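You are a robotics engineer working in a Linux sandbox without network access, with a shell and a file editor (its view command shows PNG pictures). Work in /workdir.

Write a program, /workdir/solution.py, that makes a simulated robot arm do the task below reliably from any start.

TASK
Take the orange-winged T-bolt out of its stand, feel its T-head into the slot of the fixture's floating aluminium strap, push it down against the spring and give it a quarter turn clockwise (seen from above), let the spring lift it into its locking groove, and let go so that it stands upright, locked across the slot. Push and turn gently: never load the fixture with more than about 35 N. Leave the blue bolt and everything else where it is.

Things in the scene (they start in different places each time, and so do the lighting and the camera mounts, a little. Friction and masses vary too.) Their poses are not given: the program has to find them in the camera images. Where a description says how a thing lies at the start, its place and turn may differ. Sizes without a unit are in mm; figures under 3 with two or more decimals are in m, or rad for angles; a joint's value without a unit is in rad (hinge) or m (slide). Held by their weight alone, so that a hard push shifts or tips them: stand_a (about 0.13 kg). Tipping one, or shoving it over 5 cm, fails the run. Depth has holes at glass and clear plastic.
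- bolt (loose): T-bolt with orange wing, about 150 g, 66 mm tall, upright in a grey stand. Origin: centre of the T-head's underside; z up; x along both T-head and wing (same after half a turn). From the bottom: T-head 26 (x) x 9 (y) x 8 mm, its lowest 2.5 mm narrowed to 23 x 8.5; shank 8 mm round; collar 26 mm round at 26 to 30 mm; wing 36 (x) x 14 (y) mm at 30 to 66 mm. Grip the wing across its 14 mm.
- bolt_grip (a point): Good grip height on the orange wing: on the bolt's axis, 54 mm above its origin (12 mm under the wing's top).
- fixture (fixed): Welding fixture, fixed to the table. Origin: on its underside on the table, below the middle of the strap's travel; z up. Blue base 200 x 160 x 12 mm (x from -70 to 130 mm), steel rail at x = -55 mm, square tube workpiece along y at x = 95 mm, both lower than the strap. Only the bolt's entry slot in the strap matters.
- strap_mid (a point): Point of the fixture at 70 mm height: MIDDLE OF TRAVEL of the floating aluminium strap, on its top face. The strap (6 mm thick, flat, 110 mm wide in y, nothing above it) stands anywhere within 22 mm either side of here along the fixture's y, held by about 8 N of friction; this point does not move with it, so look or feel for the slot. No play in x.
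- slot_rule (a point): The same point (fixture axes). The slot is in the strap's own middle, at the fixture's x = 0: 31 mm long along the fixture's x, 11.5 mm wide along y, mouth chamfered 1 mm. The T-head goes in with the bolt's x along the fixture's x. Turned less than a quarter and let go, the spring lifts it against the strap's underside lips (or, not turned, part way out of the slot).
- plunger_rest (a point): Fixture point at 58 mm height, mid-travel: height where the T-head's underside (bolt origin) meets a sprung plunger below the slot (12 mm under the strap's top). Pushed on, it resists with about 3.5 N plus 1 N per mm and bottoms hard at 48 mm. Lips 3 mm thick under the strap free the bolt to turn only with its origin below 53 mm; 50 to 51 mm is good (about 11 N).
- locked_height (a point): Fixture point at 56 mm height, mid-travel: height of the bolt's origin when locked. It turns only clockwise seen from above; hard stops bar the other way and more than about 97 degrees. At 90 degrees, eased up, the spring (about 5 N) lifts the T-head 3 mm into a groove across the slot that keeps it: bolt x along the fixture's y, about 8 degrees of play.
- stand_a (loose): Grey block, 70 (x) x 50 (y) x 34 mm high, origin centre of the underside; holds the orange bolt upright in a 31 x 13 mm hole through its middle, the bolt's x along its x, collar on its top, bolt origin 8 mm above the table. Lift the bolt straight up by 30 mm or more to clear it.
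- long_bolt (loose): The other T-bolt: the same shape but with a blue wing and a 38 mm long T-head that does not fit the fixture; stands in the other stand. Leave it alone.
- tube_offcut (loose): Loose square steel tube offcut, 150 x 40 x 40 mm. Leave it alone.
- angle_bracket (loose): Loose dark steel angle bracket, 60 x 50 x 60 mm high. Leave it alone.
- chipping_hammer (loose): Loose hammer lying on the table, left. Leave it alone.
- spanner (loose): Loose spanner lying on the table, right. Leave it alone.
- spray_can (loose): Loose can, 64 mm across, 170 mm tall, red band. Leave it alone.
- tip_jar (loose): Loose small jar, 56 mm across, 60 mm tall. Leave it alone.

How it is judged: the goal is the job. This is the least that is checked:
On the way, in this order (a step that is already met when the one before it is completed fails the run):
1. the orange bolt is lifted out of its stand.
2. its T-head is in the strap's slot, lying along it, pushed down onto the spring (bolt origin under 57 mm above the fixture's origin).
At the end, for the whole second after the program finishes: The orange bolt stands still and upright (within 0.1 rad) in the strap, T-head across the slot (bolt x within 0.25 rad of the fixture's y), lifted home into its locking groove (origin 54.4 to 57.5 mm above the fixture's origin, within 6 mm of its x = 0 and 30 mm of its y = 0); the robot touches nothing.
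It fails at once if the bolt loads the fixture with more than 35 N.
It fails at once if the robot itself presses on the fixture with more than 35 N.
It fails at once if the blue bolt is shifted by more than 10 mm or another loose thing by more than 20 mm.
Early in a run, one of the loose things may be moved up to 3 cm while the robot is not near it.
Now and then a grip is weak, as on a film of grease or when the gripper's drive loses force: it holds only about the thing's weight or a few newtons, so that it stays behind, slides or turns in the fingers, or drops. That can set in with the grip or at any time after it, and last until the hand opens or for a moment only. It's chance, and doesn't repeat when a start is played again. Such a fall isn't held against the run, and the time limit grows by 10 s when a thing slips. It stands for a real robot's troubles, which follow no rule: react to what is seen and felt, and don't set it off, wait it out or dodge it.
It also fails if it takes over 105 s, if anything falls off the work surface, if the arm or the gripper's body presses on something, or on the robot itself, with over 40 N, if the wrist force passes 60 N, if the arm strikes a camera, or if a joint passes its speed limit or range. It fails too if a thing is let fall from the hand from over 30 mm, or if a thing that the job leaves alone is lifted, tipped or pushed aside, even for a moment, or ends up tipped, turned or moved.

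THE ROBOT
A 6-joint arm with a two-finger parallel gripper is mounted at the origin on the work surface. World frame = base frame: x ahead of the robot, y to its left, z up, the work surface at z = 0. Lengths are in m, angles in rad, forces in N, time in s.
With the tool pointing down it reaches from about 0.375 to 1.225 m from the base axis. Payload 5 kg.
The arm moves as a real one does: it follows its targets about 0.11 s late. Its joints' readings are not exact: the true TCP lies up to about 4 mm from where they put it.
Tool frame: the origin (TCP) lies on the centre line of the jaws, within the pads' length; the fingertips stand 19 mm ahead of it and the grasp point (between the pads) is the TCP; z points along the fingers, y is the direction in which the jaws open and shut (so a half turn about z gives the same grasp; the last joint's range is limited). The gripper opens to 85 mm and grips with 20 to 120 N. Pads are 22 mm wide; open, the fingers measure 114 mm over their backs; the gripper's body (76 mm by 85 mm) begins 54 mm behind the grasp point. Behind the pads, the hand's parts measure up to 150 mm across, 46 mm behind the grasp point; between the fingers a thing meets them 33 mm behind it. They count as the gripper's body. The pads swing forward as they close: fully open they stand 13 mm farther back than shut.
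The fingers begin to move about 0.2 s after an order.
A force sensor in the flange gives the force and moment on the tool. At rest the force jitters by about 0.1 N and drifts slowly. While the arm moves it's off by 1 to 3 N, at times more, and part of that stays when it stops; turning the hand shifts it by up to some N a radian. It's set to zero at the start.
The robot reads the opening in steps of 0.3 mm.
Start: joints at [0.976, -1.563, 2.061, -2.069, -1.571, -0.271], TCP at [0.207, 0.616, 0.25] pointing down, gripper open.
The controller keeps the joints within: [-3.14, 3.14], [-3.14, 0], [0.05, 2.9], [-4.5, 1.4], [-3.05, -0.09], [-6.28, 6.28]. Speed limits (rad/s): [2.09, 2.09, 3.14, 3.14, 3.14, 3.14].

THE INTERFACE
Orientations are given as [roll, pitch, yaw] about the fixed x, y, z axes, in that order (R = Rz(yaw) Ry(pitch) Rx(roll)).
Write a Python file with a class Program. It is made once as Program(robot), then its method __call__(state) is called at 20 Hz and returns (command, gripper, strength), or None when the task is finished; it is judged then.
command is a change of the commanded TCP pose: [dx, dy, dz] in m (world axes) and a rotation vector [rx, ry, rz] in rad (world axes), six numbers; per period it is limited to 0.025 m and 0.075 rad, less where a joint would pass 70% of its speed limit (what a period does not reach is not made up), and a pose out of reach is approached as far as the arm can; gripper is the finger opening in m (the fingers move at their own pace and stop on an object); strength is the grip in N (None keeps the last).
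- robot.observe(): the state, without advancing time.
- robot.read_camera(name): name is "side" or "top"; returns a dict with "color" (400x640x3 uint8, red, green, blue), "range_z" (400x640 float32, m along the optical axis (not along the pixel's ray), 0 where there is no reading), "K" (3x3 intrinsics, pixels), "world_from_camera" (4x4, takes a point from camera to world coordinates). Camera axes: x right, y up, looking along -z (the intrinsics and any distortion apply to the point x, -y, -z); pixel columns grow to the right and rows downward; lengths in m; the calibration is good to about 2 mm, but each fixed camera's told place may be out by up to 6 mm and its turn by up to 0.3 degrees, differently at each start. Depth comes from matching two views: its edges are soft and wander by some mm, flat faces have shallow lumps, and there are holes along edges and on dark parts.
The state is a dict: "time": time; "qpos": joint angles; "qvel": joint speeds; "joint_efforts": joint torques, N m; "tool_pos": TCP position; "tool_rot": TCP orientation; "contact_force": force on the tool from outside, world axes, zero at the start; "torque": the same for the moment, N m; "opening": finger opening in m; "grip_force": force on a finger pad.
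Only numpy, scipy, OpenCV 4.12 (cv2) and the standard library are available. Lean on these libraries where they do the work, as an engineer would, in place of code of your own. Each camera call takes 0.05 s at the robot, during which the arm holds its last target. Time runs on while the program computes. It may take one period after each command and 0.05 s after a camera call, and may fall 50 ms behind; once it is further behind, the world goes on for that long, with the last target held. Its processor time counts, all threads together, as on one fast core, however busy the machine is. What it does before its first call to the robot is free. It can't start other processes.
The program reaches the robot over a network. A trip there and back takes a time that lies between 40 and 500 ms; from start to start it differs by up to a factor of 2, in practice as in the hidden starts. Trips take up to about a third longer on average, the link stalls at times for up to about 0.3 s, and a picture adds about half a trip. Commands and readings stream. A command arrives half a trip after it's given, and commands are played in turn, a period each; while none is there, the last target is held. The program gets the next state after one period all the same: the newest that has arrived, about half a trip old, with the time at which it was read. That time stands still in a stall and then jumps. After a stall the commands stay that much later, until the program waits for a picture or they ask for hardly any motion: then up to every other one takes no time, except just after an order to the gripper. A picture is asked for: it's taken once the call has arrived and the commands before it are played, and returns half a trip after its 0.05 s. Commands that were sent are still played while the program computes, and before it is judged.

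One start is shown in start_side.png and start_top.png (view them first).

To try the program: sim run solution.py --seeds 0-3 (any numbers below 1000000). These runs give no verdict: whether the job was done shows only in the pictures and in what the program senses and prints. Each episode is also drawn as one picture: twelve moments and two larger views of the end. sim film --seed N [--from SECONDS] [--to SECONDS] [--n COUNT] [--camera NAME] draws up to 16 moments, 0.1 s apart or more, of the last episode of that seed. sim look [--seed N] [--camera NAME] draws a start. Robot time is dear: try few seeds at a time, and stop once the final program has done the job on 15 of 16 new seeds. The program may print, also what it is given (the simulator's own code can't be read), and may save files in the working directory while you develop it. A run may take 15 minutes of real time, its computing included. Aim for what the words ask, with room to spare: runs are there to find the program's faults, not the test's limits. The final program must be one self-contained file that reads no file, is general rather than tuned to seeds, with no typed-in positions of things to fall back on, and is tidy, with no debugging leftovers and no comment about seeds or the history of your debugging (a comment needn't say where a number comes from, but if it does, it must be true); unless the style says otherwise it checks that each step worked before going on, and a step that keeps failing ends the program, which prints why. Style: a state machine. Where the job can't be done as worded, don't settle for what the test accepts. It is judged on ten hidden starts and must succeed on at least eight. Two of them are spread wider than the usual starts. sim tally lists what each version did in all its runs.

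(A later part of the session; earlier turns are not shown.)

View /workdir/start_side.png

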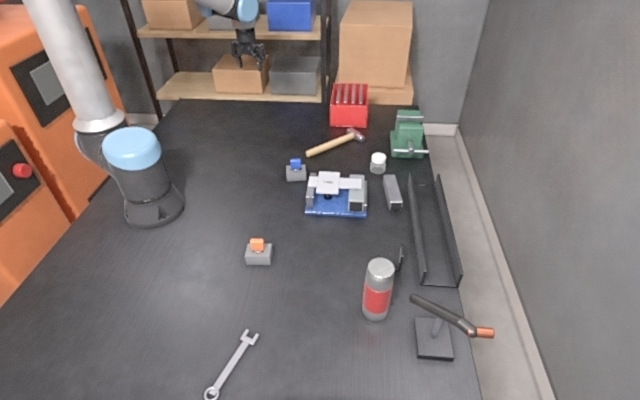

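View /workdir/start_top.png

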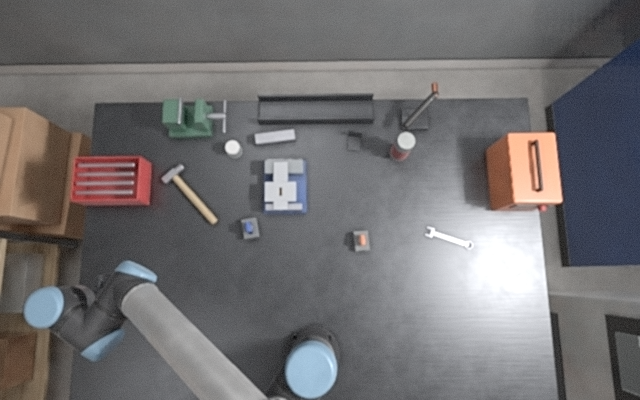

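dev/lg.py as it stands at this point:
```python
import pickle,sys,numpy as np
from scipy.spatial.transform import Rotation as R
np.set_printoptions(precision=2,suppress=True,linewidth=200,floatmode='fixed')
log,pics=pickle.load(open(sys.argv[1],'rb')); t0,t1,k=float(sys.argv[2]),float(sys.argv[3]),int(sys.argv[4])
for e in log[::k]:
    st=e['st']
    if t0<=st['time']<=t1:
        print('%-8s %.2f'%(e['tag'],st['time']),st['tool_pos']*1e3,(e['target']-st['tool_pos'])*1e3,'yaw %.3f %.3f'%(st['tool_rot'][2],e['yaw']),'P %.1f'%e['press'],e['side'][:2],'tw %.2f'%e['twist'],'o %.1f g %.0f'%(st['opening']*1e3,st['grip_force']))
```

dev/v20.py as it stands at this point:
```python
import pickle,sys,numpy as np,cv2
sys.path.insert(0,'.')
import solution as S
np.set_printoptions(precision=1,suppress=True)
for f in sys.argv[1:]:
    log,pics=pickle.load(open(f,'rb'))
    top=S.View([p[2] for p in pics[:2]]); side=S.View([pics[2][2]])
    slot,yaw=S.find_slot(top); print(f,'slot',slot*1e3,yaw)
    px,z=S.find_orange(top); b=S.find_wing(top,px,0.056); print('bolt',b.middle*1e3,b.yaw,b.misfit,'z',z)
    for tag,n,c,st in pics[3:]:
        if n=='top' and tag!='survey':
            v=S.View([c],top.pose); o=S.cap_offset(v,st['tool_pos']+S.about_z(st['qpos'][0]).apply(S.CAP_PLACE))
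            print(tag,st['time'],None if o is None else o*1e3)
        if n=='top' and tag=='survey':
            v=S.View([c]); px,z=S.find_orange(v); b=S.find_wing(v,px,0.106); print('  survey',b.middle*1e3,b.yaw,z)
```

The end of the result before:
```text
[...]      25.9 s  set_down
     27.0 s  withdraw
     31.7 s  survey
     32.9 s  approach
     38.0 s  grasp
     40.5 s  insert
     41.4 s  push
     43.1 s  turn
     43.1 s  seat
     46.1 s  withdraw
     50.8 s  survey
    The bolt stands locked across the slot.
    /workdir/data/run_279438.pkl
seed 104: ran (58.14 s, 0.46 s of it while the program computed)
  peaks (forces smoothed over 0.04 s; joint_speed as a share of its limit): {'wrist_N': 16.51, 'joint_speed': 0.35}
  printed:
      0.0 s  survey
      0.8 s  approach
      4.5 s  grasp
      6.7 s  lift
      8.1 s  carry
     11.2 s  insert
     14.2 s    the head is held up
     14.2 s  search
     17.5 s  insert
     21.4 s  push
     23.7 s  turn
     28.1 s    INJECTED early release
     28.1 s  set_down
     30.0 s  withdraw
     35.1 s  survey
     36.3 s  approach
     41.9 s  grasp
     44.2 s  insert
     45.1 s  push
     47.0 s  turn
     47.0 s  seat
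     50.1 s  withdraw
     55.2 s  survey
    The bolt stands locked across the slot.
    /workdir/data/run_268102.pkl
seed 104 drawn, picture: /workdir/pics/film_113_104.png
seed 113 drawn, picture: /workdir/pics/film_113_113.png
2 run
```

```bash
cd /workdir && python dev/lg.py data/run_279438.pkl 25.3 27.4 3; echo;  python dev/lg.py data/run_279438.pkl 39.4 46.6 4; echo; python dev/lg.py data/run_268102.pkl 43.5 50.6 5; python dev/v20.py data/run_279438.pkl data/run_268102.pkl
```

```text
turn     25.39 [446.28  54.86 104.51] [-0.58  0.26 -0.52] yaw -1.130 -1.306 P 10.2 [-0.92 -1.97] tw 0.30 o 13.1 g 60
turn     25.55 [446.29  54.82 104.52] [-0.60  0.27 -0.53] yaw -1.217 -1.383 P 10.8 [-0.95 -2.62] tw 0.32 o 13.1 g 60
turn     25.69 [446.28  54.80 104.52] [-0.61  0.24 -0.53] yaw -1.293 -1.457 P 11.4 [-1.52 -3.11] tw 0.31 o 13.1 g 60
turn     25.84 [446.05  54.74 104.38] [-0.52  0.16 -0.40] yaw -1.372 -1.457 P 11.4 [-5.57 -4.34] tw 0.37 o 13.1 g 60
set_down 25.99 [445.69  54.69 104.18] [-0.53 -0.01  0.11] yaw -1.441 -1.384 P 12.9 [-9.45 -5.54] tw 0.42 o 13.1 g 60
set_down 26.15 [445.48  54.62 104.12] [-0.74 -0.17  0.70] yaw -1.456 -1.384 P 11.3 [-7.86 -4.15] tw 0.44 o 13.1 g 60
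set_down 26.29 [445.49  54.48 104.55] [-0.91 -0.14  0.62] yaw -1.412 -1.384 P 9.3 [-1.31 -1.38] tw 0.33 o 13.1 g 60
set_down 26.45 [445.42  54.32 105.30] [-0.83  0.03  0.70] yaw -1.387 -1.384 P 9.2 [1.23 0.96] tw 0.33 o 13.1 g 60
set_down 26.60 [445.24  54.23 105.69] [-0.62  0.14  0.70] yaw -1.385 -1.384 P 8.8 [1.22 0.98] tw 0.34 o 13.1 g 60
set_down 26.75 [445.22  54.23 106.40] [-0.57  0.16  0.70] yaw -1.384 -1.384 P 7.9 [1.29 1.06] tw 0.33 o 13.1 g 60
set_down 26.90 [445.18  54.25 106.84] [-0.52  0.15  0.70] yaw -1.384 -1.384 P 7.1 [1.27 0.59] tw 0.34 o 13.1 g 60
withdraw 27.04 [445.01  54.31 107.27] [-0.32  0.09  0.00] yaw -1.384 -1.384 P 1.8 [ 2.04 -0.03] tw 0.34 o 13.1 g 59
withdraw 27.20 [444.90  54.33 107.70] [-0.21  0.07 -0.42] yaw -1.384 -1.384 P 6.8 [-2.38  0.20] tw 0.30 o 13.1 g 60
withdraw 27.35 [444.82  54.34 107.60] [-0.13  0.06 -0.33] yaw -1.384 -1.384 P 7.0 [-2.58  0.04] tw 0.30 o 13.1 g 60

grasp    39.46 [446.08  56.12 111.99] [ 0.01 -0.00  0.01] yaw -1.464 -1.464 P 0.2 [-0.00 -0.00] tw -0.00 o 40.0 g 0
grasp    39.65 [446.08  56.12 111.99] [ 0.01 -0.00  0.01] yaw -1.464 -1.464 P 0.1 [-0.03  0.00] tw 0.00 o 40.0 g 0
grasp    39.85 [445.96  56.11 111.94] [-0.02 -0.03  0.06] yaw -1.464 -1.464 P 3.5 [-10.07  -3.03] tw -0.05 o 13.1 g 63
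grasp    40.06 [445.73  56.09 111.81] [-0.11 -0.09  0.19] yaw -1.464 -1.464 P 3.3 [-5.73 -1.46] tw -0.05 o 13.1 g 62
grasp    40.26 [445.60  56.03 111.90] [-0.27 -0.10  0.10] yaw -1.464 -1.464 P 3.0 [-3.48 -0.53] tw -0.05 o 13.1 g 62
insert   40.46 [445.46  55.96 112.03] [-0.28 -0.03 -0.33] yaw -1.464 -1.464 P 4.9 [-1.55  0.35] tw -0.04 o 13.1 g 62
insert   40.64 [445.36  55.92 112.11] [-0.20  0.01 -1.20] yaw -1.464 -1.464 P 4.5 [-0.49  0.68] tw -0.02 o 13.1 g 62
insert   40.86 [445.37  55.91 111.36] [-0.20  0.02 -1.20] yaw -1.464 -1.464 P 6.2 [-0.68  0.83] tw -0.03 o 13.1 g 62
insert   41.04 [445.36  55.91 110.88] [-0.21  0.04 -1.20] yaw -1.464 -1.464 P 5.9 [-1.09  0.85] tw -0.03 o 13.1 g 62
insert   41.25 [445.36  55.92 110.16] [-0.24  0.06 -0.70] yaw -1.464 -1.464 P 7.1 [-1.34  0.87] tw -0.03 o 13.1 g 62
push     41.46 [445.37  55.93 109.55] [-0.29  0.06 -1.11] yaw -1.464 -1.464 P 7.4 [-1.30  0.86] tw -0.02 o 13.1 g 62
push     41.66 [445.35  55.95 109.26] [-0.32  0.07 -1.35] yaw -1.464 -1.464 P 8.1 [-1.51  0.87] tw -0.02 o 13.1 g 62
push     41.86 [445.34  55.97 108.52] [-0.35  0.08 -1.37] yaw -1.464 -1.464 P 8.7 [-1.59  0.87] tw -0.01 o 13.1 g 62
push     42.02 [445.33  55.98 107.91] [-0.39  0.10 -1.38] yaw -1.464 -1.464 P 9.0 [-1.69  0.87] tw -0.01 o 13.1 g 62
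push     42.25 [445.33  55.99 107.20] [-0.45  0.12 -1.39] yaw -1.464 -1.464 P 9.7 [-1.74  0.88] tw -0.02 o 13.1 g 62
push     42.45 [445.31  56.00 106.55] [-0.50  0.13 -1.41] yaw -1.464 -1.464 P 10.7 [-1.75  0.73] tw -0.02 o 13.1 g 62
push     42.66 [445.30  56.00 105.94] [-0.53  0.15 -0.50] yaw -1.464 -1.464 P 11.5 [-1.75  0.63] tw -0.03 o 13.1 g 62
push     42.86 [445.29  56.01 105.38] [-0.51  0.14  0.06] yaw -1.464 -1.464 P 11.4 [-1.45  0.51] tw -0.03 o 13.1 g 62
seat     43.06 [445.29  56.02 105.88] [-0.51  0.13 -0.14] yaw -1.464 -1.464 P 11.3 [-1.45  0.48] tw -0.02 o 13.1 g 63
seat     43.25 [445.28  56.02 105.91] [-0.50  0.13  0.27] yaw -1.464 -1.464 P 10.7 [-1.34  0.47] tw -0.02 o 13.1 g 63
seat     43.46 [445.27  56.02 106.53] [-0.50  0.13  0.29] yaw -1.464 -1.464 P 10.3 [-1.11  0.47] tw -0.02 o 13.1 g 63
seat     43.65 [445.27  56.03 106.87] [-0.50  0.12  0.31] yaw -1.464 -1.464 P 9.7 [-0.72  0.44] tw -0.01 o 13.1 g 63
seat     43.85 [445.27  56.03 107.36] [-0.49  0.12  0.32] yaw -1.464 -1.464 P 9.4 [-0.54  0.38] tw -0.01 o 13.1 g 62
seat     44.05 [445.25  56.02 107.87] [-0.48  0.13  0.36] yaw -1.464 -1.464 P 8.5 [-0.26  0.35] tw -0.00 o 13.1 g 62
seat     44.26 [445.25  56.03 108.31] [-0.48  0.12  0.38] yaw -1.464 -1.464 P 8.0 [0.04 0.29] tw 0.00 o 13.1 g 62
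seat     44.46 [445.24  56.04 108.84] [-0.46  0.11  0.39] yaw -1.464 -1.464 P 7.8 [0.26 0.25] tw -0.01 o 13.1 g 62
seat     44.66 [445.23  56.03 109.33] [-0.46  0.12  0.42] yaw -1.464 -1.464 P 6.9 [0.55 0.22] tw 0.01 o 13.1 g 62
seat     44.85 [445.23  56.04 109.83] [-0.46  0.11  0.45] yaw -1.464 -1.464 P 6.2 [0.89 0.15] tw -0.00 o 13.1 g 62
seat     44.98 [445.22  56.04 110.16] [-0.45  0.11  0.47] yaw -1.464 -1.464 P 5.8 [1.00 0.11] tw -0.01 o 13.1 g 62
seat     45.26 [445.21  56.04 110.72] [-0.44  0.11  0.18] yaw -1.464 -1.464 P 5.4 [1.27 0.05] tw -0.02 o 13.1 g 62
seat     45.42 [445.20  56.04 111.02] [-0.43  0.11  0.18] yaw -1.464 -1.464 P 5.6 [1.35 0.01] tw -0.02 o 13.1 g 62
seat     45.66 [445.18  56.05 111.41] [-0.41  0.10  0.22] yaw -1.464 -1.464 P 4.6 [ 1.48 -0.04] tw -0.01 o 13.1 g 62
seat     45.86 [445.16  56.05 111.81] [-0.38  0.10  0.23] yaw -1.464 -1.464 P 4.4 [ 1.27 -0.13] tw -0.01 o 13.1 g 62
seat     46.04 [445.11  56.06 112.10] [-0.34  0.09  0.24] yaw -1.464 -1.464 P 4.0 [ 1.18 -0.13] tw -0.00 o 13.1 g 62
withdraw 46.24 [444.90  56.12 112.24] [-0.13  0.04 -0.14] yaw -1.464 -1.464 P -1.5 [ 2.17 -0.43] tw -0.01 o 13.1 g 61
withdraw 46.46 [444.80  56.14 112.19] [-0.03  0.02 -0.09] yaw -1.464 -1.464 P 2.6 [-0.54  0.07] tw -0.00 o 13.1 g 62

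grasp    43.63 [490.78  26.98 112.01] [-0.01  0.00 -0.01] yaw -1.944 -1.939 P -0.3 [-0.01 -0.02] tw -0.00 o 40.0 g 0
grasp    43.87 [490.79  26.97 112.02] [-0.02  0.00 -0.02] yaw -1.944 -1.939 P 1.1 [-0.43  0.04] tw 0.02 o 15.5 g 1
grasp    44.13 [490.91  26.94 112.15] [-0.13  0.04 -0.15] yaw -1.944 -1.939 P 3.1 [-0.83  0.22] tw -0.01 o 13.1 g 62
insert   44.38 [490.91  26.94 112.15] [-0.14  0.04 -1.20] yaw -1.944 -1.939 P 4.5 [-0.88  0.24] tw -0.01 o 13.1 g 62
insert   44.63 [490.94  26.94 111.27] [-0.18  0.04 -1.20] yaw -1.944 -1.939 P 5.9 [-1.14  0.34] tw -0.01 o 13.1 g 62
insert   44.88 [490.97  26.93 110.67] [-0.23  0.06 -1.20] yaw -1.944 -1.939 P 6.3 [-1.33  0.37] tw -0.00 o 13.1 g 62
push     45.09 [490.99  26.92 110.12] [-0.28  0.08 -1.20] yaw -1.944 -1.939 P 7.1 [-1.42  0.40] tw -0.01 o 13.1 g 62
push     45.38 [490.99  26.92 109.33] [-0.33  0.09 -1.35] yaw -1.944 -1.939 P 7.6 [-1.49  0.45] tw -0.00 o 13.1 g 62
push     45.63 [490.98  26.92 108.53] [-0.39  0.11 -1.37] yaw -1.944 -1.939 P 8.7 [-1.67  0.53] tw -0.01 o 13.1 g 62
push     45.87 [490.97  26.92 107.88] [-0.44  0.13 -1.39] yaw -1.944 -1.939 P 9.8 [-1.71  0.54] tw -0.00 o 13.1 g 63
push     46.13 [490.97  26.93 107.14] [-0.50  0.14 -1.40] yaw -1.944 -1.939 P 9.9 [-1.69  0.56] tw -0.01 o 13.1 g 63
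push     46.38 [490.94  26.94 106.41] [-0.54  0.15 -1.41] yaw -1.944 -1.939 P 10.7 [-1.65  0.54] tw -0.01 o 13.1 g 63
push     46.63 [490.93  26.94 105.74] [-0.56  0.17 -0.32] yaw -1.944 -1.939 P 11.1 [-1.63  0.52] tw -0.00 o 13.1 g 63
push     46.88 [490.91  26.95 105.67] [-0.54  0.15 -0.24] yaw -1.944 -1.939 P 11.4 [-1.46  0.47] tw -0.01 o 13.1 g 63
seat     47.13 [490.92  26.95 105.96] [-0.55  0.16  0.25] yaw -1.944 -1.939 P 11.3 [-1.26  0.40] tw -0.00 o 13.1 g 63
seat     47.38 [490.90  26.95 106.57] [-0.53  0.16  0.29] yaw -1.944 -1.939 P 10.1 [-1.02  0.32] tw -0.00 o 13.1 g 63
seat     47.63 [490.90  26.94 107.07] [-0.53  0.16  0.33] yaw -1.944 -1.939 P 9.2 [-0.64  0.21] tw -0.00 o 13.1 g 63
seat     47.88 [490.88  26.95 107.65] [-0.52  0.15  0.35] yaw -1.944 -1.939 P 8.7 [-0.30  0.11] tw -0.01 o 13.1 g 63
seat     48.13 [490.88  26.94 108.30] [-0.52  0.16  0.38] yaw -1.944 -1.939 P 8.1 [-0.04  0.03] tw -0.00 o 13.1 g 63
seat     48.38 [490.88  26.94 108.95] [-0.51  0.16  0.41] yaw -1.944 -1.939 P 7.3 [ 0.23 -0.05] tw -0.00 o 13.1 g 62
seat     48.63 [490.87  26.95 109.56] [-0.50  0.15  0.44] yaw -1.944 -1.939 P 6.6 [ 0.57 -0.15] tw 0.00 o 13.1 g 62
seat     48.88 [490.85  26.96 110.20] [-0.48  0.15  0.15] yaw -1.944 -1.939 P 6.2 [ 0.86 -0.23] tw -0.00 o 13.1 g 62
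seat     49.12 [490.84  26.96 110.69] [-0.47  0.15  0.17] yaw -1.944 -1.939 P 5.7 [ 1.09 -0.31] tw 0.01 o 13.1 g 62
seat     49.38 [490.83  26.96 111.21] [-0.46  0.14  0.19] yaw -1.944 -1.939 P 5.2 [ 1.14 -0.35] tw 0.01 o 13.1 g 62
seat     49.63 [490.79  26.97 111.62] [-0.42  0.13  0.21] yaw -1.944 -1.939 P 4.8 [ 1.06 -0.32] tw 0.01 o 13.1 g 62
seat     49.88 [490.74  26.98 111.98] [-0.38  0.12  0.25] yaw -1.944 -1.939 P 3.7 [ 0.91 -0.34] tw -0.00 o 13.1 g 62
withdraw 50.13 [490.54  27.04 112.22] [-0.18  0.06 -0.14] yaw -1.944 -1.939 P -1.0 [ 1.72 -0.59] tw 0.00 o 13.1 g 61
withdraw 50.38 [490.36  27.11 112.20] [ 0.01 -0.00 -0.12] yaw -1.944 -1.939 P 2.1 [-0.50  0.15] tw 0.00 o 13.1 g 62
data/run_279438.pkl slot [446.4  52.9  70. ] 0.1071384304883996
bolt [ 535.7 -360.4   56. ] -0.21721762485666196 0.03420743453076285 z 0.06038015876013969
approach 6.1333 [-3.4 -7.5  0. ]
carry 12.8833 [ 0.2 -2.2  0. ]
  survey [446.9  55.4 106. ] 1.7759879642743772 0.11262211171546621
  survey [446.7  54.4 106. ] 1.7770572485748635 0.1120803118073328
approach 37.2667 [ 0.8 -1.6  0. ]
  survey [446.9  54.7 106. ] 1.692892889526485 0.11075517412443703
  survey [447.5  54.6 106. ] 1.692168259624535 0.1119710390376285
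data/run_268102.pkl slot [489.1  22.8  70. ] -0.368360353774484
bolt [373.4 236.4  56. ] -0.12148731703200599 0.04009472665676378 z 0.06430772839108478
approach 3.8 [-2.7  0.   0. ]
carry 9.7917 [-3.1 -4.   0. ]
  survey [488.4  24.1 106. ] 1.2691401326923388 0.10721460354261647
  survey [487.6  23.9 106. ] 1.2696074312573644 0.11111751244381063
approach 41.175 [-2.5 -3.5  0. ]
  survey [486.6  25.  106. ] 1.2318954546551906 0.1092560190736922
  survey [488.2  24.8 106. ] 1.2309991199585473 0.1082846957636775
```

```bash
cd /workdir && cat > dev/tail_lean.py <<'E'

_B2=Program
class Program(_B2):
    done=False
    def offcentre(s):
        a=s.arm; a.yaw=a.yaw_felt+0.04
        yield from a.move(a.target+0.0006*level(s.slot_yaw))
        yield from a.wait(0.4)
        return s.set_down
    def hook(s,st):
        a=s.arm
        if not s.done and s.tag=='turn' and a.yaw_felt < s.slot_yaw-np.pi/2+0.16+np.round((a.yaw_felt-s.slot_yaw+0.8)/np.pi)*np.pi:
            s.done=True; s.enter(s.after('INJECTED early release',s.offcentre))
E
cat solution.py dev/tail.py dev/tail_lean.py > dev/run2.py && sim run dev/run2.py --seeds 113 && python dev/lg.py data/run_279438.pkl 39.4 60 6; python dev/v20.py data/run_279438.pkl
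```

```text
seed 113: ran (63.06 s, 0.34 s of it while the program computed)
  peaks (forces smoothed over 0.04 s; joint_speed as a share of its limit): {'wrist_N': 13.97, 'joint_speed': 0.33}
  printed:
      0.0 s  survey
      0.7 s  approach
      6.8 s  grasp
      9.0 s  lift
     10.3 s  carry
     14.5 s  insert
     19.8 s  push
     22.0 s  turn
     25.7 s    INJECTED early release
     25.7 s  offcentre
     26.3 s  set_down
     27.4 s  withdraw
     32.0 s  survey
     33.8 s  approach
     39.6 s  grasp
     45.7 s  insert
     48.7 s  push
     49.4 s  turn
     51.2 s  seat
     55.7 s  withdraw
     60.3 s  survey
    The bolt stands locked across the slot.
    /workdir/data/run_279438.pkl
seed 113 drawn, picture: /workdir/pics/film_114_113.png
1 run
approach 39.55 [460.57  57.67 192.34] [ -1.56  -0.15 -29.84] yaw -1.261 -1.261 P 1.9 [-0.09  0.06] tw 0.32 o 40.0 g 0
grasp    39.85 [458.97  57.56 164.12] [ -0.02  -0.05 -13.35] yaw -1.261 -1.261 P 0.7 [-0.15  0.05] tw 0.31 o 40.0 g 0
grasp    40.15 [459.06  57.49 151.33] [ -0.11   0.03 -25.32] yaw -1.261 -1.261 P 2.1 [-0.09  0.07] tw 0.32 o 40.0 g 0
grasp    40.46 [458.96  57.51 126.50] [ -0.01   0.00 -14.50] yaw -1.261 -1.261 P 1.9 [-0.16  0.06] tw 0.30 o 40.0 g 0
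grasp    40.76 [458.83  57.54 112.45] [ 0.11 -0.02 -0.45] yaw -1.261 -1.261 P 0.8 [-0.19  0.05] tw 0.31 o 40.0 g 0
grasp    41.04 [458.94  57.52 111.99] [ 0.01 -0.00  0.01] yaw -1.261 -1.261 P -0.5 [ 0.01 -0.01] tw 0.01 o 40.0 g 0
grasp    41.36 [458.94  57.52 112.00] [ 0.01 -0.00  0.00] yaw -1.261 -1.261 P 0.2 [ 0.00 -0.02] tw -0.00 o 40.0 g 0
grasp    41.66 [458.51  57.40 111.82] [-0.01 -0.03  0.18] yaw -1.261 -1.261 P 7.9 [-9.85 -3.28] tw 0.08 o 17.1 g 53
grasp    41.96 [458.17  57.28 111.88] [-0.61 -0.20  0.12] yaw -1.261 -1.261 P 6.9 [-8.18 -2.22] tw 0.08 o 16.9 g 53
grasp    42.25 [456.94  57.09 111.62] [-0.39 -0.21  0.38] yaw -1.261 -1.261 P 5.1 [-9.93 -2.18] tw 0.07 o 16.0 g 54
grasp    42.54 [456.28  56.90 111.84] [-0.57 -0.16  0.16] yaw -1.261 -1.261 P 5.6 [-6.93 -0.68] tw 0.04 o 15.8 g 54
grasp    42.86 [455.22  56.74 111.73] [-0.50 -0.15  0.27] yaw -1.261 -1.261 P 5.6 [-8.80 -1.61] tw 0.06 o 15.2 g 55
grasp    43.14 [454.60  56.60 111.93] [-0.62 -0.11  0.07] yaw -1.261 -1.261 P 6.0 [-6.04 -0.53] tw 0.06 o 15.0 g 54
grasp    43.46 [453.63  56.46 111.84] [-0.47 -0.11  0.16] yaw -1.261 -1.261 P 6.2 [-7.87 -1.60] tw 0.06 o 14.4 g 55
grasp    43.75 [453.10  56.32 112.01] [-0.62 -0.08 -0.01] yaw -1.261 -1.261 P 6.0 [-5.36 -0.56] tw 0.05 o 14.4 g 55
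grasp    44.05 [452.27  56.19 111.93] [-0.37 -0.01  0.07] yaw -1.261 -1.261 P 6.2 [-7.13 -1.49] tw 0.07 o 13.9 g 56
grasp    44.36 [451.87  56.12 112.05] [-0.60 -0.06 -0.05] yaw -1.261 -1.261 P 6.9 [-5.09 -0.68] tw 0.06 o 13.9 g 56
grasp    44.66 [451.46  56.00 112.22] [-0.60  0.04 -0.22] yaw -1.261 -1.261 P 6.6 [-2.94  0.18] tw 0.06 o 13.9 g 56
grasp    44.95 [450.87  55.96 112.09] [-0.48  0.02 -0.09] yaw -1.261 -1.261 P 6.7 [-5.09 -0.95] tw 0.05 o 13.6 g 57
grasp    45.26 [450.63  55.92 112.20] [-0.53  0.02 -0.20] yaw -1.261 -1.261 P 6.8 [-3.65 -0.40] tw 0.04 o 13.3 g 57
grasp    45.56 [450.36  55.86 112.30] [-0.55  0.08 -0.30] yaw -1.261 -1.261 P 6.8 [-2.11  0.16] tw 0.04 o 13.3 g 56
insert   45.86 [450.00  55.79 112.24] [-0.37  0.12 -0.70] yaw -1.261 -1.261 P 10.0 [-6.51 -2.25] tw 0.02 o 13.3 g 57
insert   46.14 [449.80  55.73 111.80] [-0.65  0.00 -0.70] yaw -1.261 -1.261 P 10.6 [-5.10 -1.74] tw 0.04 o 13.3 g 57
insert   46.46 [449.51  55.58 111.45] [-0.66  0.07 -0.70] yaw -1.261 -1.261 P 10.3 [-3.05 -0.51] tw 0.03 o 13.1 g 57
insert   46.76 [449.33  55.51 111.22] [-0.62  0.13 -0.70] yaw -1.261 -1.261 P 10.8 [-1.83  0.10] tw 0.03 o 13.1 g 57
insert   47.04 [449.26  55.50 111.05] [-0.61  0.16 -0.70] yaw -1.261 -1.261 P 10.9 [-1.38  0.28] tw 0.03 o 13.1 g 57
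insert   47.36 [449.24  55.50 110.89] [-0.61  0.16 -0.70] yaw -1.261 -1.261 P 10.9 [-1.21  0.29] tw 0.04 o 13.1 g 57
insert   47.65 [449.22  55.51 110.74] [-0.61  0.16 -0.70] yaw -1.261 -1.261 P 11.1 [-1.16  0.26] tw 0.04 o 13.1 g 57
insert   47.93 [449.22  55.50 110.62] [-0.63  0.17 -0.70] yaw -1.261 -1.261 P 11.4 [-1.12  0.29] tw 0.04 o 13.1 g 57
insert   48.26 [449.21  55.51 110.50] [-0.64  0.17 -0.70] yaw -1.261 -1.261 P 11.3 [-1.11  0.29] tw 0.03 o 13.1 g 57
insert   48.52 [449.20  55.50 110.40] [-0.64  0.17 -0.70] yaw -1.261 -1.261 P 11.8 [-1.08  0.29] tw 0.03 o 13.1 g 57
push     48.86 [449.19  55.51 110.28] [-0.65  0.17 -1.38] yaw -1.261 -1.261 P 11.7 [-1.07  0.29] tw 0.03 o 13.1 g 57
push     49.12 [449.20  55.51 109.65] [-0.66  0.18  0.08] yaw -1.261 -1.261 P 12.2 [-1.19  0.30] tw 0.04 o 13.1 g 57
turn     49.46 [449.16  55.52 110.30] [-0.62  0.16 -0.56] yaw -1.261 -1.311 P 10.7 [-0.67  0.35] tw 0.04 o 13.1 g 57
turn     49.76 [449.07  55.48 110.26] [-0.55  0.19 -0.52] yaw -1.302 -1.352 P 12.1 [-2.58 -0.92] tw 0.03 o 13.1 g 58
turn     49.98 [448.99  55.47 110.21] [-0.58  0.16 -0.48] yaw -1.333 -1.373 P 11.9 [-3.75 -1.36] tw 0.06 o 13.1 g 59
turn     50.36 [448.78  55.44 110.15] [-0.60  0.12 -0.41] yaw -1.371 -1.403 P 12.4 [-4.58 -1.45] tw 0.07 o 13.1 g 60
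turn     50.66 [448.54  55.39 110.13] [-0.65  0.09 -0.40] yaw -1.402 -1.436 P 12.4 [-4.44 -1.03] tw 0.09 o 13.1 g 60
turn     50.94 [448.25  55.33 110.13] [-0.63  0.10 -0.39] yaw -1.431 -1.464 P 12.4 [-4.42 -0.56] tw 0.08 o 13.1 g 60
seat     51.25 [447.96  55.30 110.11] [-0.61  0.11 -0.07] yaw -1.461 -1.464 P 12.4 [-4.67 -0.37] tw 0.11 o 13.1 g 60
seat     51.55 [447.72  55.28 110.54] [-0.56  0.12  0.28] yaw -1.464 -1.464 P 10.5 [-2.39 -0.06] tw 0.10 o 13.1 g 58
seat     51.86 [447.64  55.27 110.91] [-0.50  0.13  0.29] yaw -1.464 -1.464 P 10.4 [-1.67  0.08] tw 0.09 o 13.1 g 58
seat     52.16 [447.60  55.26 111.58] [-0.46  0.13  0.32] yaw -1.464 -1.464 P 9.5 [-1.26  0.09] tw 0.08 o 13.1 g 57
seat     52.45 [447.59  55.27 112.29] [-0.44  0.13  0.37] yaw -1.464 -1.464 P 8.3 [-1.03 -0.00] tw 0.07 o 13.1 g 57
seat     52.74 [447.57  55.28 112.99] [-0.42  0.12  0.37] yaw -1.464 -1.464 P 8.2 [-0.75  0.01] tw 0.06 o 13.1 g 57
seat     53.04 [447.56  55.28 113.60] [-0.42  0.12  0.23] yaw -1.464 -1.464 P 7.5 [-0.54 -0.04] tw 0.08 o 13.1 g 57
seat     53.36 [447.54  55.28 113.89] [-0.40  0.12  0.41] yaw -1.464 -1.464 P 7.3 [-0.32 -0.07] tw 0.08 o 13.1 g 57
seat     53.64 [447.53  55.29 114.66] [-0.38  0.11  0.43] yaw -1.464 -1.464 P 6.7 [-0.11 -0.11] tw 0.07 o 13.1 g 57
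seat     53.95 [447.28  55.32 115.30] [-0.16  0.08  0.46] yaw -1.464 -1.464 P 6.1 [-2.52 -0.33] tw 0.07 o 13.1 g 58
seat     54.26 [447.23  55.33 115.93] [-0.17  0.05  0.19] yaw -1.464 -1.464 P 5.3 [-1.83 -0.38] tw 0.05 o 13.1 g 58
seat     54.56 [447.19  55.32 116.26] [-0.14  0.06  0.20] yaw -1.464 -1.464 P 4.9 [-1.47 -0.31] tw 0.06 o 13.1 g 57
seat     54.83 [447.17  55.32 116.57] [-0.13  0.06  0.23] yaw -1.464 -1.464 P 4.3 [-1.27 -0.32] tw 0.06 o 13.1 g 57
seat     55.15 [447.17  55.32 116.87] [-0.12  0.06  0.23] yaw -1.464 -1.464 P 4.2 [-1.18 -0.35] tw 0.07 o 13.1 g 57
seat     55.46 [447.16  55.33 117.24] [-0.11  0.05  0.25] yaw -1.464 -1.464 P 3.7 [-0.94 -0.35] tw 0.08 o 13.1 g 57
withdraw 55.74 [446.95  55.36 117.43] [ 0.10  0.01 -0.15] yaw -1.464 -1.464 P 3.2 [-2.66 -0.42] tw 0.06 o 12.8 g 58
withdraw 56.06 [447.03  55.38 117.31] [ 0.01 -0.01 -0.02] yaw -1.464 -1.464 P 0.9 [0.16 0.03] tw 0.04 o 22.6 g 0
withdraw 56.34 [447.05  55.38 117.29] [ 0.00 -0.01  0.00] yaw -1.464 -1.464 P 0.8 [0.15 0.03] tw 0.04 o 40.0 g 0
withdraw 56.65 [447.02  55.39 117.34] [ 0.03 -0.01 34.36] yaw -1.464 -1.464 P 0.3 [0.16 0.05] tw 0.04 o 40.0 g 0
withdraw 56.96 [447.04  55.36 153.42] [ 0.01  0.01 73.30] yaw -1.464 -1.464 P -0.8 [0.26 0.04] tw 0.03 o 40.0 g 0
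withdraw 57.24 [447.51  55.27 223.05] [-0.05  1.72 26.95] yaw -1.464 -1.455 P 0.6 [0.19 0.04] tw 0.04 o 40.0 g 0
withdraw 57.56 [447.79  57.70 249.91] [ 4.80 22.11  0.10] yaw -1.451 -1.340 P 1.2 [ 0.13 -0.14] tw 0.05 o 40.0 g 0
withdraw 57.85 [452.42  78.87 250.03] [ 6.81 47.86  0.01] yaw -1.344 -1.111 P 1.5 [ 0.11 -0.16] tw 0.03 o 40.0 g 0
withdraw 58.16 [459.21 126.30 250.07] [ 1.01 67.52  0.01] yaw -1.113 -0.799 P 1.2 [ 0.17 -0.15] tw -0.00 o 40.0 g 0
withdraw 58.46 [460.29 192.99 250.14] [-11.69  82.26  -0.00] yaw -0.803 -0.433 P -0.5 [ 0.22 -0.11] tw -0.09 o 40.0 g 0
withdraw 58.73 [450.44 267.00 250.20] [-30.33  95.78  -0.01] yaw -0.470 -0.043 P 2.3 [ 0.27 -0.04] tw -0.17 o 40.0 g 0
withdraw 59.06 [420.70 361.48 250.25] [-45.45  85.30  -0.01] yaw -0.049 0.343 P -0.1 [0.24 0.01] tw -0.28 o 40.0 g 0
withdraw 59.35 [377.56 443.26 250.29] [-57.53  75.25  -0.01] yaw 0.326 0.694 P 0.1 [0.24 0.08] tw -0.35 o 40.0 g 0
withdraw 59.63 [325.88 511.97 250.32] [-60.87  60.12   0.00] yaw 0.661 0.982 P 0.9 [0.18 0.11] tw -0.40 o 40.0 g 0
withdraw 59.96 [266.18 571.09 250.39] [-43.06  33.85  -0.05] yaw 0.976 1.176 P 0.6 [0.05 0.14] tw -0.42 o 40.0 g 0
data/run_279438.pkl slot [446.4  52.9  70. ] 0.1071384304883996
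bolt [ 535.7 -360.4   56. ] -0.21721762485666196 0.03420743453076285 z 0.06038015876013969
approach 6.125 [-3.3 -7.4  0. ]
carry 12.9 [ 0.6 -2.2  0. ]
  survey [461.7  55.6 106. ] 1.8773677923824335 0.10942239648677043
  survey [460.   55.6 106. ] 1.8836587275845293 0.10908351459052035
approach 39.025 [ 2.3 -2.   0. ]
  survey [447.5  53.6 106. ] 1.7246601890139062 0.1137692813299035
  survey [446.1  53.3 106. ] 1.717813300193361 0.11251603648226771
```

```bash
cd /workdir && awk 'length>120' solution.py; md5sum solution.py; sim run solution.py --seeds 116-119
```

```text
ab3246479b0cd37e7b0c5dfdd0d2bb6b  solution.py
seed 116: ran (35.39 s, 0.12 s of it while the program computed)
  peaks (forces smoothed over 0.04 s; joint_speed as a share of its limit): {'wrist_N': 10.03, 'joint_speed': 0.35}
  printed:
      0.0 s  survey
      0.5 s  approach
      6.3 s  grasp
      8.3 s  lift
      9.3 s    the grip has weakened
      9.3 s  reopen
     10.0 s  grasp
     11.5 s  lift
     12.8 s  carry
     15.6 s  insert
     20.1 s  push
     22.2 s  turn
     26.1 s  seat
     28.4 s  withdraw
     33.1 s  survey
    The bolt stands locked across the slot.
seed 117: ran (37.96 s, 0.12 s of it while the program computed)
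  peaks (forces smoothed over 0.04 s; joint_speed as a share of its limit): {'wrist_N': 14.28, 'joint_speed': 0.35}
  printed:
      0.0 s  survey
      0.9 s  approach
      7.1 s  grasp
      9.3 s  lift
     10.7 s  carry
     14.0 s  insert
     19.9 s  push
     22.2 s  turn
     26.6 s  seat
     30.0 s  withdraw
     35.1 s  survey
    The bolt stands locked across the slot.
seed 118: ran (48.56 s, 0.13 s of it while the program computed)
  peaks (forces smoothed over 0.04 s; joint_speed as a share of its limit): {'wrist_N': 16.39, 'joint_speed': 0.36}
  printed:
      0.0 s  survey
      0.6 s  approach
      6.7 s  grasp
      9.1 s  lift
     11.2 s  carry
     15.8 s  insert
     18.8 s    the head is held up
     18.8 s  search
     28.1 s  insert
     31.6 s  push
     33.8 s  turn
     38.3 s  seat
     41.0 s  withdraw
     46.0 s  survey
    The bolt stands locked across the slot.
seed 119: ran (31.85 s, 0.12 s of it while the program computed)
  peaks (forces smoothed over 0.04 s; joint_speed as a share of its limit): {'wrist_N': 9.58, 'joint_speed': 0.38}
  printed:
      0.0 s  survey
      0.5 s  approach
      4.6 s  grasp
      6.8 s  lift
      8.2 s  carry
     11.0 s  insert
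     15.8 s  push
     17.8 s  turn
     22.3 s  seat
     24.5 s  withdraw
     29.5 s  survey
    The bolt stands locked across the slot.
seed 116 drawn, picture: /workdir/pics/film_118_116.png
seed 117 drawn, picture: /workdir/pics/film_118_117.png
seed 118 drawn, picture: /workdir/pics/film_118_118.png
seed 119 drawn, picture: /workdir/pics/film_118_119.png
4 run
```

```bash
cd /workdir && sim run solution.py --seeds 120-123
```

```text
seed 120: ran (32.22 s, 0.15 s of it while the program computed)
  peaks (forces smoothed over 0.04 s; joint_speed as a share of its limit): {'wrist_N': 9.44, 'joint_speed': 0.34}
  printed:
      0.0 s  survey
      0.6 s  approach
      4.5 s  grasp
      6.7 s  lift
      8.0 s  carry
     10.8 s  insert
     16.4 s  push
     18.4 s  turn
     22.5 s  seat
     25.0 s  withdraw
     29.6 s  survey
    The bolt stands locked across the slot.
seed 121: ran (33.72 s, 0.15 s of it while the program computed)
  peaks (forces smoothed over 0.04 s; joint_speed as a share of its limit): {'wrist_N': 9.48, 'joint_speed': 0.34}
  printed:
      0.0 s  survey
      0.7 s  approach
      6.5 s  grasp
      8.6 s  lift
      9.9 s  carry
     12.7 s  insert
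     17.7 s  push
     19.8 s  turn
     23.7 s  seat
     26.4 s  withdraw
     31.3 s  survey
    The bolt stands locked across the slot.
seed 122: ran (37.33 s, 0.14 s of it while the program computed)
  peaks (forces smoothed over 0.04 s; joint_speed as a share of its limit): {'wrist_N': 9.77, 'joint_speed': 0.33}
  printed:
      0.0 s  survey
      0.8 s  approach
      4.7 s  grasp
      7.0 s  lift
      8.5 s  carry
     12.5 s  insert
     18.8 s  push
     21.5 s  turn
     26.2 s  seat
     29.2 s  withdraw
     34.5 s  survey
    The bolt stands locked across the slot.
seed 123: ran (38.64 s, 0.14 s of it while the program computed)
  peaks (forces smoothed over 0.04 s; joint_speed as a share of its limit): {'wrist_N': 9.86, 'joint_speed': 0.34}
  printed:
      0.0 s  survey
      0.9 s  approach
      6.8 s  grasp
      9.3 s  lift
     10.7 s  carry
     14.1 s  insert
     20.3 s  push
     22.9 s  turn
     27.9 s  seat
     30.7 s  withdraw
     35.9 s  survey
    The bolt stands locked across the slot.
seed 120 drawn, picture: /workdir/pics/film_122_120.png
seed 121 drawn, picture: /workdir/pics/film_122_121.png
seed 122 drawn, picture: /workdir/pics/film_122_122.png
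seed 123 drawn, picture: /workdir/pics/film_122_123.png
4 run
```

```bash
cd /workdir && sim run solution.py --seeds 124-127
```

```text
seed 124: ran (58.08 s, 0.28 s of it while the program computed)
  peaks (forces smoothed over 0.04 s; joint_speed as a share of its limit): {'wrist_N': 13.72, 'joint_speed': 0.37}
  printed:
      0.0 s  survey
      0.7 s  approach
      4.5 s  grasp
      6.8 s  lift
      7.8 s    the grip has weakened
      7.8 s  reopen
      8.5 s  grasp
     10.1 s  lift
     11.5 s  carry
     14.9 s  insert
     20.2 s  push
     22.9 s    the bolt has slid in the hand
     22.9 s  set_down
     25.7 s  withdraw
     29.9 s  survey
     31.2 s  approach
     35.7 s  grasp
     38.3 s  insert
     39.2 s  push
     41.8 s  turn
     47.6 s  seat
     50.9 s  withdraw
     55.4 s  survey
    The bolt stands locked across the slot.
seed 125: ran (36.21 s, 0.14 s of it while the program computed)
  peaks (forces smoothed over 0.04 s; joint_speed as a share of its limit): {'wrist_N': 9.78, 'joint_speed': 0.52}
  printed:
      0.0 s  survey
      0.7 s  approach
      6.1 s  grasp
      8.3 s  lift
      9.6 s  carry
     12.7 s  insert
     18.6 s  push
     21.0 s  turn
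     25.8 s  seat
     28.5 s  withdraw
     33.6 s  survey
    The bolt stands locked across the slot.
seed 126: ran (30.5 s, 0.12 s of it while the program computed)
  peaks (forces smoothed over 0.04 s; joint_speed as a share of its limit): {'wrist_N': 9.93, 'joint_speed': 0.34}
  printed:
      0.0 s  survey
      0.5 s  approach
      3.7 s  grasp
      5.7 s  lift
      7.2 s  carry
     10.5 s  insert
     15.7 s  push
     17.6 s  turn
     21.6 s  seat
     23.9 s  withdraw
     28.2 s  survey
    The bolt stands locked across the slot.
seed 127: ran (41.18 s, 0.17 s of it while the program computed)
  peaks (forces smoothed over 0.04 s; joint_speed as a share of its limit): {'wrist_N': 15.11, 'joint_speed': 0.36}
  printed:
      0.0 s  survey
      0.7 s  approach
      4.4 s  grasp
      6.7 s  lift
      8.1 s  carry
     11.8 s  insert
     14.8 s    the head is held up
     14.8 s  search
     20.3 s  insert
     24.2 s  push
     26.5 s  turn
     31.1 s  seat
     33.8 s  withdraw
     38.5 s  survey
    The bolt stands locked across the slot.
seed 124 drawn, picture: /workdir/pics/film_126_124.png
seed 125 drawn, picture: /workdir/pics/film_126_125.png
seed 126 drawn, picture: /workdir/pics/film_126_126.png
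seed 127 drawn, picture: /workdir/pics/film_126_127.png
4 run
```

```bash
cd /workdir && sim run solution.py --seeds 128-131
```

```text
seed 128: ran (42.17 s, 0.09 s of it while the program computed)
  peaks (forces smoothed over 0.04 s; joint_speed as a share of its limit): {'wrist_N': 15.16, 'joint_speed': 0.36}
  printed:
      0.0 s  survey
      0.9 s  approach
      4.4 s  grasp
      6.7 s  lift
      8.1 s  carry
     12.1 s  insert
     15.5 s    the head is held up
     15.5 s  search
     18.9 s  insert
     23.0 s  push
     25.5 s  turn
     30.9 s  seat
     34.1 s  withdraw
     39.3 s  survey
    The bolt stands locked across the slot.
seed 129: ran (37.82 s, 0.17 s of it while the program computed)
  peaks (forces smoothed over 0.04 s; joint_speed as a share of its limit): {'wrist_N': 13.43, 'joint_speed': 0.34}
  printed:
      0.0 s  survey
      0.8 s  approach
      7.0 s  grasp
      9.2 s  lift
     10.6 s  carry
     13.8 s  insert
     19.9 s  push
     22.2 s  turn
     27.9 s  seat
     30.5 s  withdraw
     35.2 s  survey
    The bolt stands locked across the slot.
seed 130: ran (36.54 s)
  peaks (forces smoothed over 0.04 s; joint_speed as a share of its limit): {'wrist_N': 9.51, 'joint_speed': 0.35}
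  printed:
      0.0 s  survey
      0.8 s  approach
      5.1 s  grasp
      7.5 s  lift
      8.9 s  carry
     12.2 s  insert
     18.6 s  push
     21.1 s  turn
     25.8 s  seat
     28.8 s  withdraw
     34.0 s  survey
    The bolt stands locked across the slot.
seed 131: ran (34.43 s, 0.12 s of it while the program computed)
  peaks (forces smoothed over 0.04 s; joint_speed as a share of its limit): {'wrist_N': 10.12, 'joint_speed': 0.35}
  printed:
      0.0 s  survey
      0.7 s  approach
      4.3 s  grasp
      6.5 s    the grip is weak
      6.5 s  reopen
      7.3 s  grasp
      8.5 s  lift
      9.8 s  carry
     12.9 s  insert
     18.0 s  push
     20.1 s  turn
     24.2 s  seat
     26.9 s  withdraw
     32.0 s  survey
    The bolt stands locked across the slot.
seed 128 drawn, picture: /workdir/pics/film_130_128.png
seed 129 drawn, picture: /workdir/pics/film_130_129.png
seed 130 drawn, picture: /workdir/pics/film_130_130.png
seed 131 drawn, picture: /workdir/pics/film_130_131.png
4 run
```

```bash
cd /workdir && python - <<'E'
import cv2,glob,numpy as np
T=[]
for s in range(116,132):
    im=cv2.imread(glob.glob(f'pics/film_*_{s}.png')[0])
    t=cv2.resize(im[790:1000,150:450],None,fx=1.33,fy=1.33,interpolation=cv2.INTER_CUBIC)
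    d=cv2.resize(im[800:1010,760:1060],None,fx=1.33,fy=1.33,interpolation=cv2.INTER_CUBIC)
    x=np.hstack([t,d]); cv2.putText(x,str(s),(4,20),0,0.7,(0,255,255),2); T.append(x)
for k in range(2):
    cv2.imwrite(f'dev/ends{k}.png',np.vstack([np.hstack(T[8*k+2*i:8*k+2*i+2]) for i in range(4)]))
E
sim tally; md5sum solution.py; grep -n -i -E "seed|debug|pickle|open\(" solution.py | grep -v reopen
```

View /workdir/dev/ends0.png

View /workdir/dev/ends1.png

```text
versions 1-8: 34 runs
version 9, dev/run.py: 2 runs, on seeds 16-17; peak wrist force 11 N, highest fall 0 mm, largest shift of a thing to be left alone 0 mm
version 10, dev/run2.py: 2 runs, on seeds 6-7; peak wrist force 40 N, highest fall 77 mm, largest shift of a thing to be left alone 0 mm
version 11, dev/run.py: 4 runs, on seeds 2-5; peak wrist force 16 N, highest fall 0 mm, largest shift of a thing to be left alone 2 mm
version 12, dev/run2.py: 4 runs, on seeds 7-10; peak wrist force 62 N, highest fall 67 mm, largest shift of a thing to be left alone 3 mm
version 13, dev/run2.py: 5 runs, on seeds 18-22; peak wrist force 5 N, highest fall 25 mm, largest shift of a thing to be left alone 0 mm
version 14, dev/run2.py: 4 runs, on seeds 18-21; peak wrist force 16 N, highest fall 73 mm, largest shift of a thing to be left alone 0 mm
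version 15, dev/run3.py: 36 runs, on seeds 30-65; peak wrist force 0 N, highest fall 0 mm, largest shift of a thing to be left alone 0 mm
version 16, solution.py: 16 runs, on seeds 100-115; peak wrist force 23 N, highest fall 0 mm, largest shift of a thing to be left alone 6 mm
version 17, dev/run.py: 4 runs, on seeds 104,106,113,115; peak wrist force 17 N, highest fall 0 mm, largest shift of a thing to be left alone 6 mm
version 18, dev/run2.py: 2 runs, on seeds 104,113; peak wrist force 16 N, highest fall 0 mm, largest shift of a thing to be left alone 0 mm
version 19, dev/run2.py: 1 runs, on seeds 113; peak wrist force 14 N, highest fall 0 mm, largest shift of a thing to be left alone 0 mm
version 20, solution.py as it stands: 16 runs, on seeds 116-131; peak wrist force 16 N, highest fall 1 mm, largest shift of a thing to be left alone 1 mm
ab3246479b0cd37e7b0c5dfdd0d2bb6b  solution.py
```

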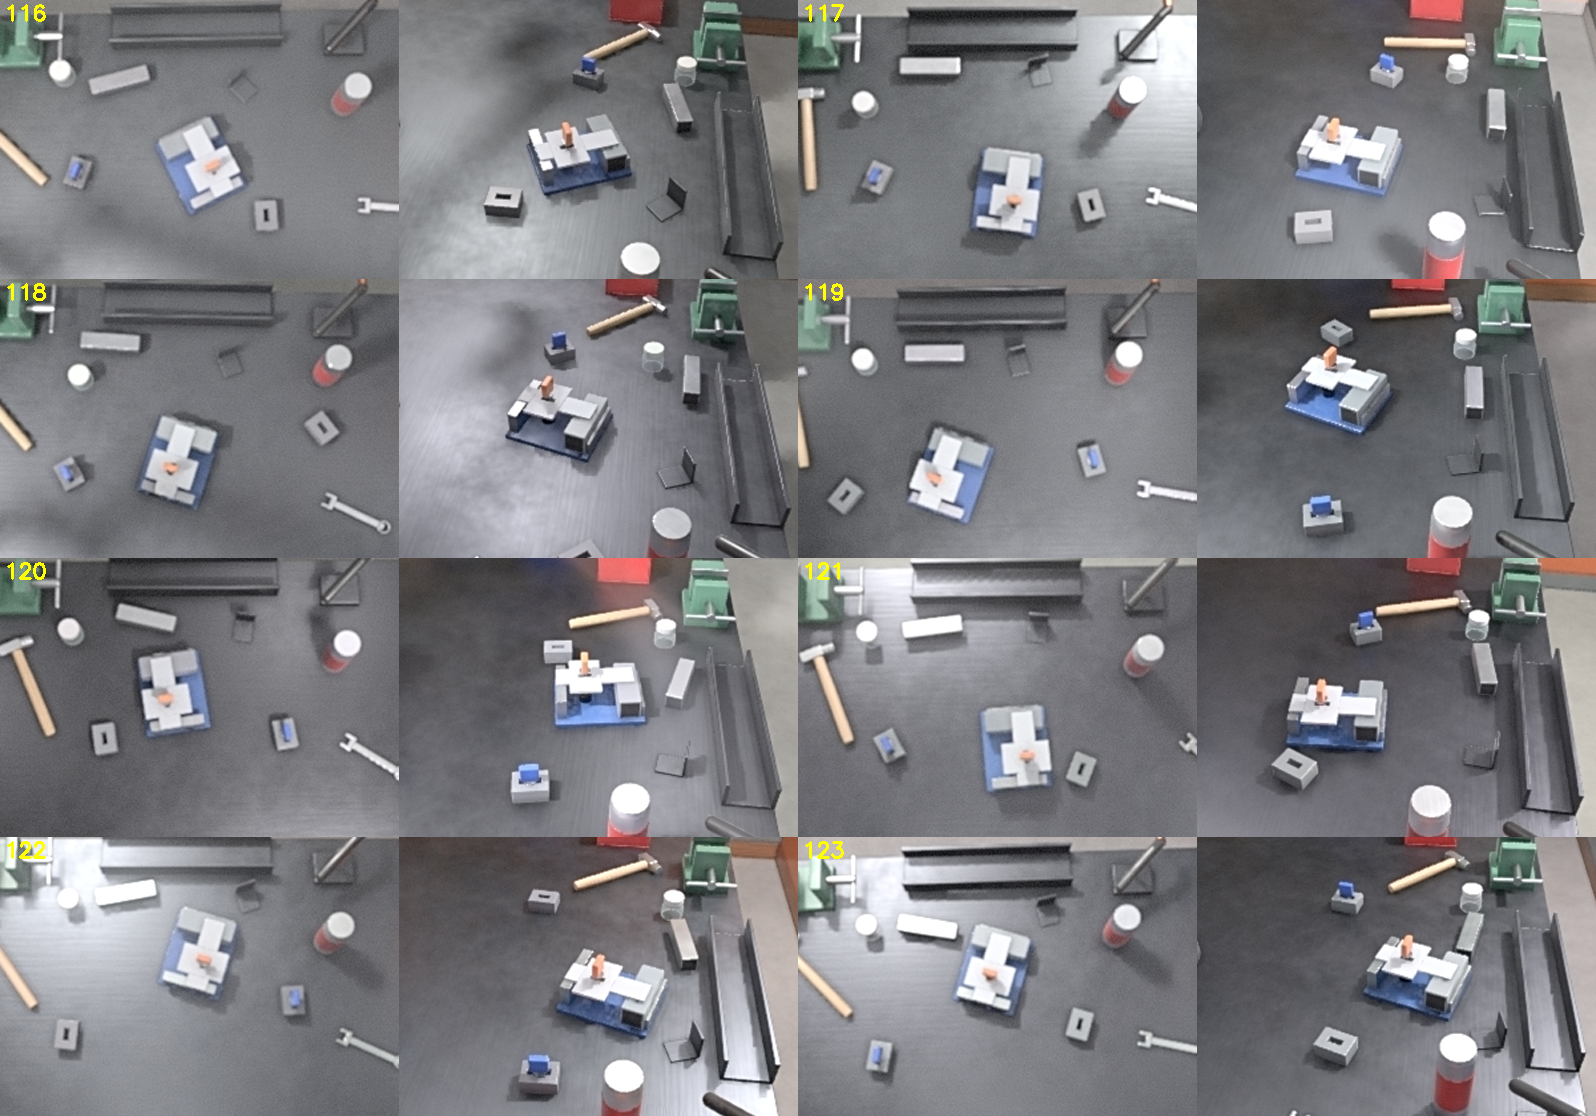

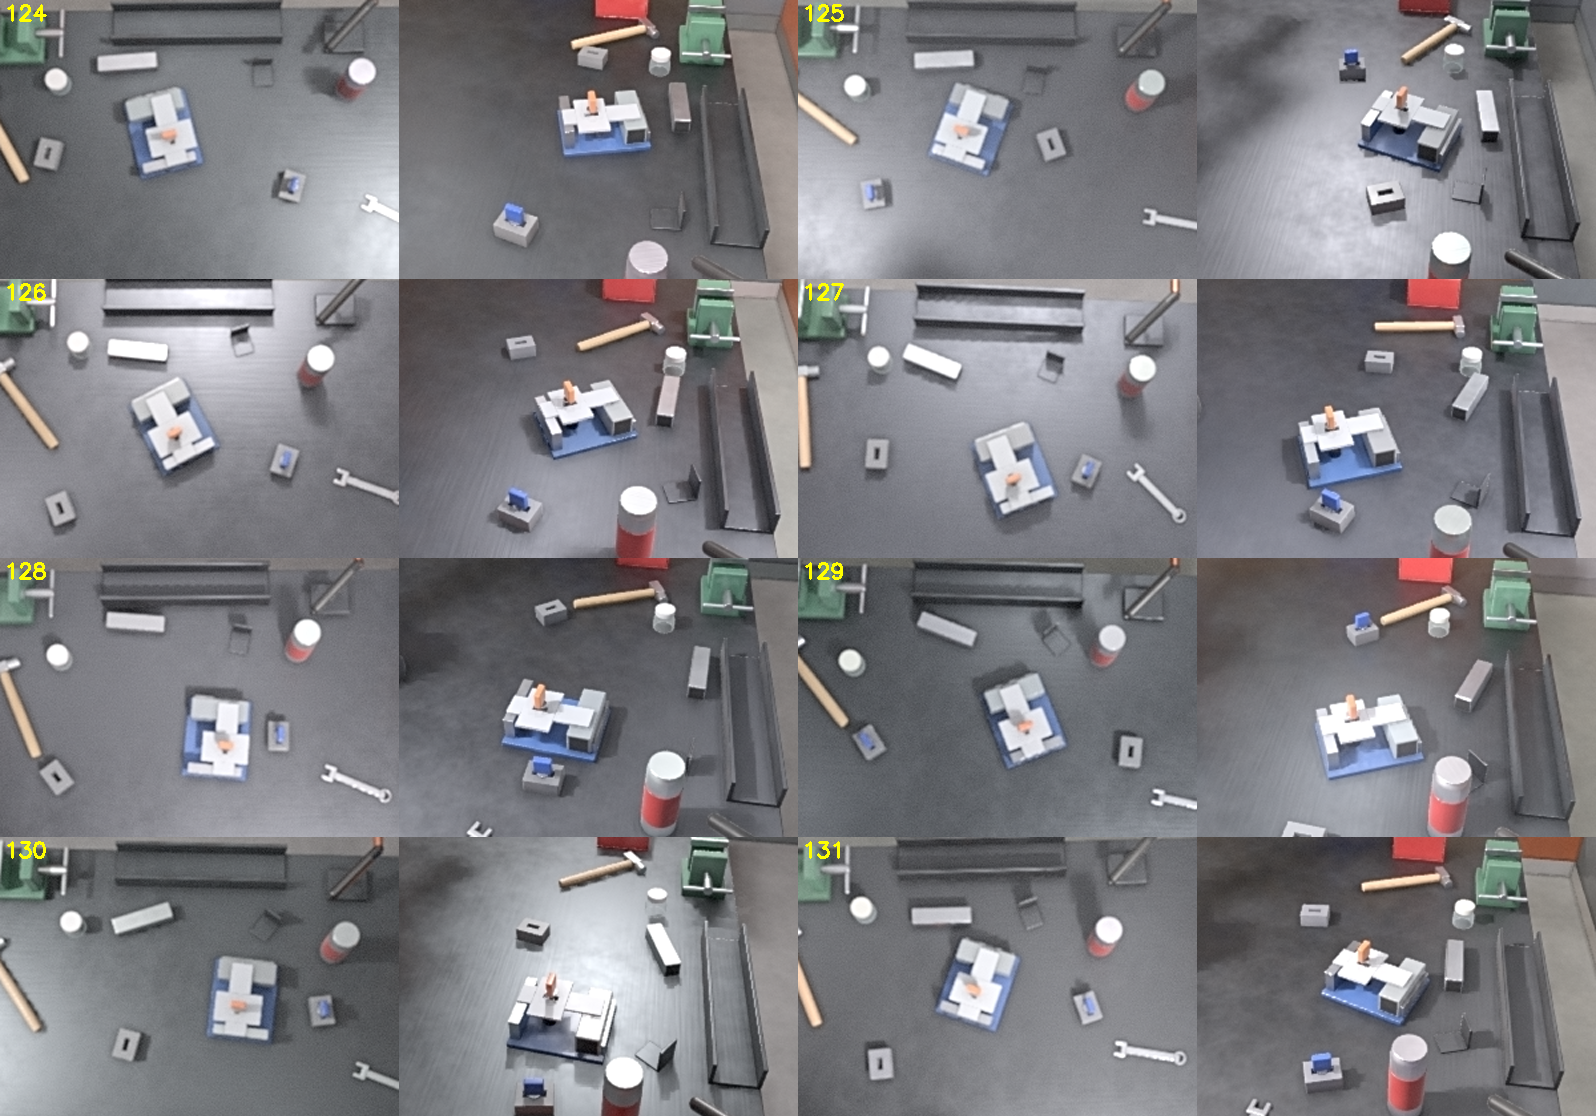

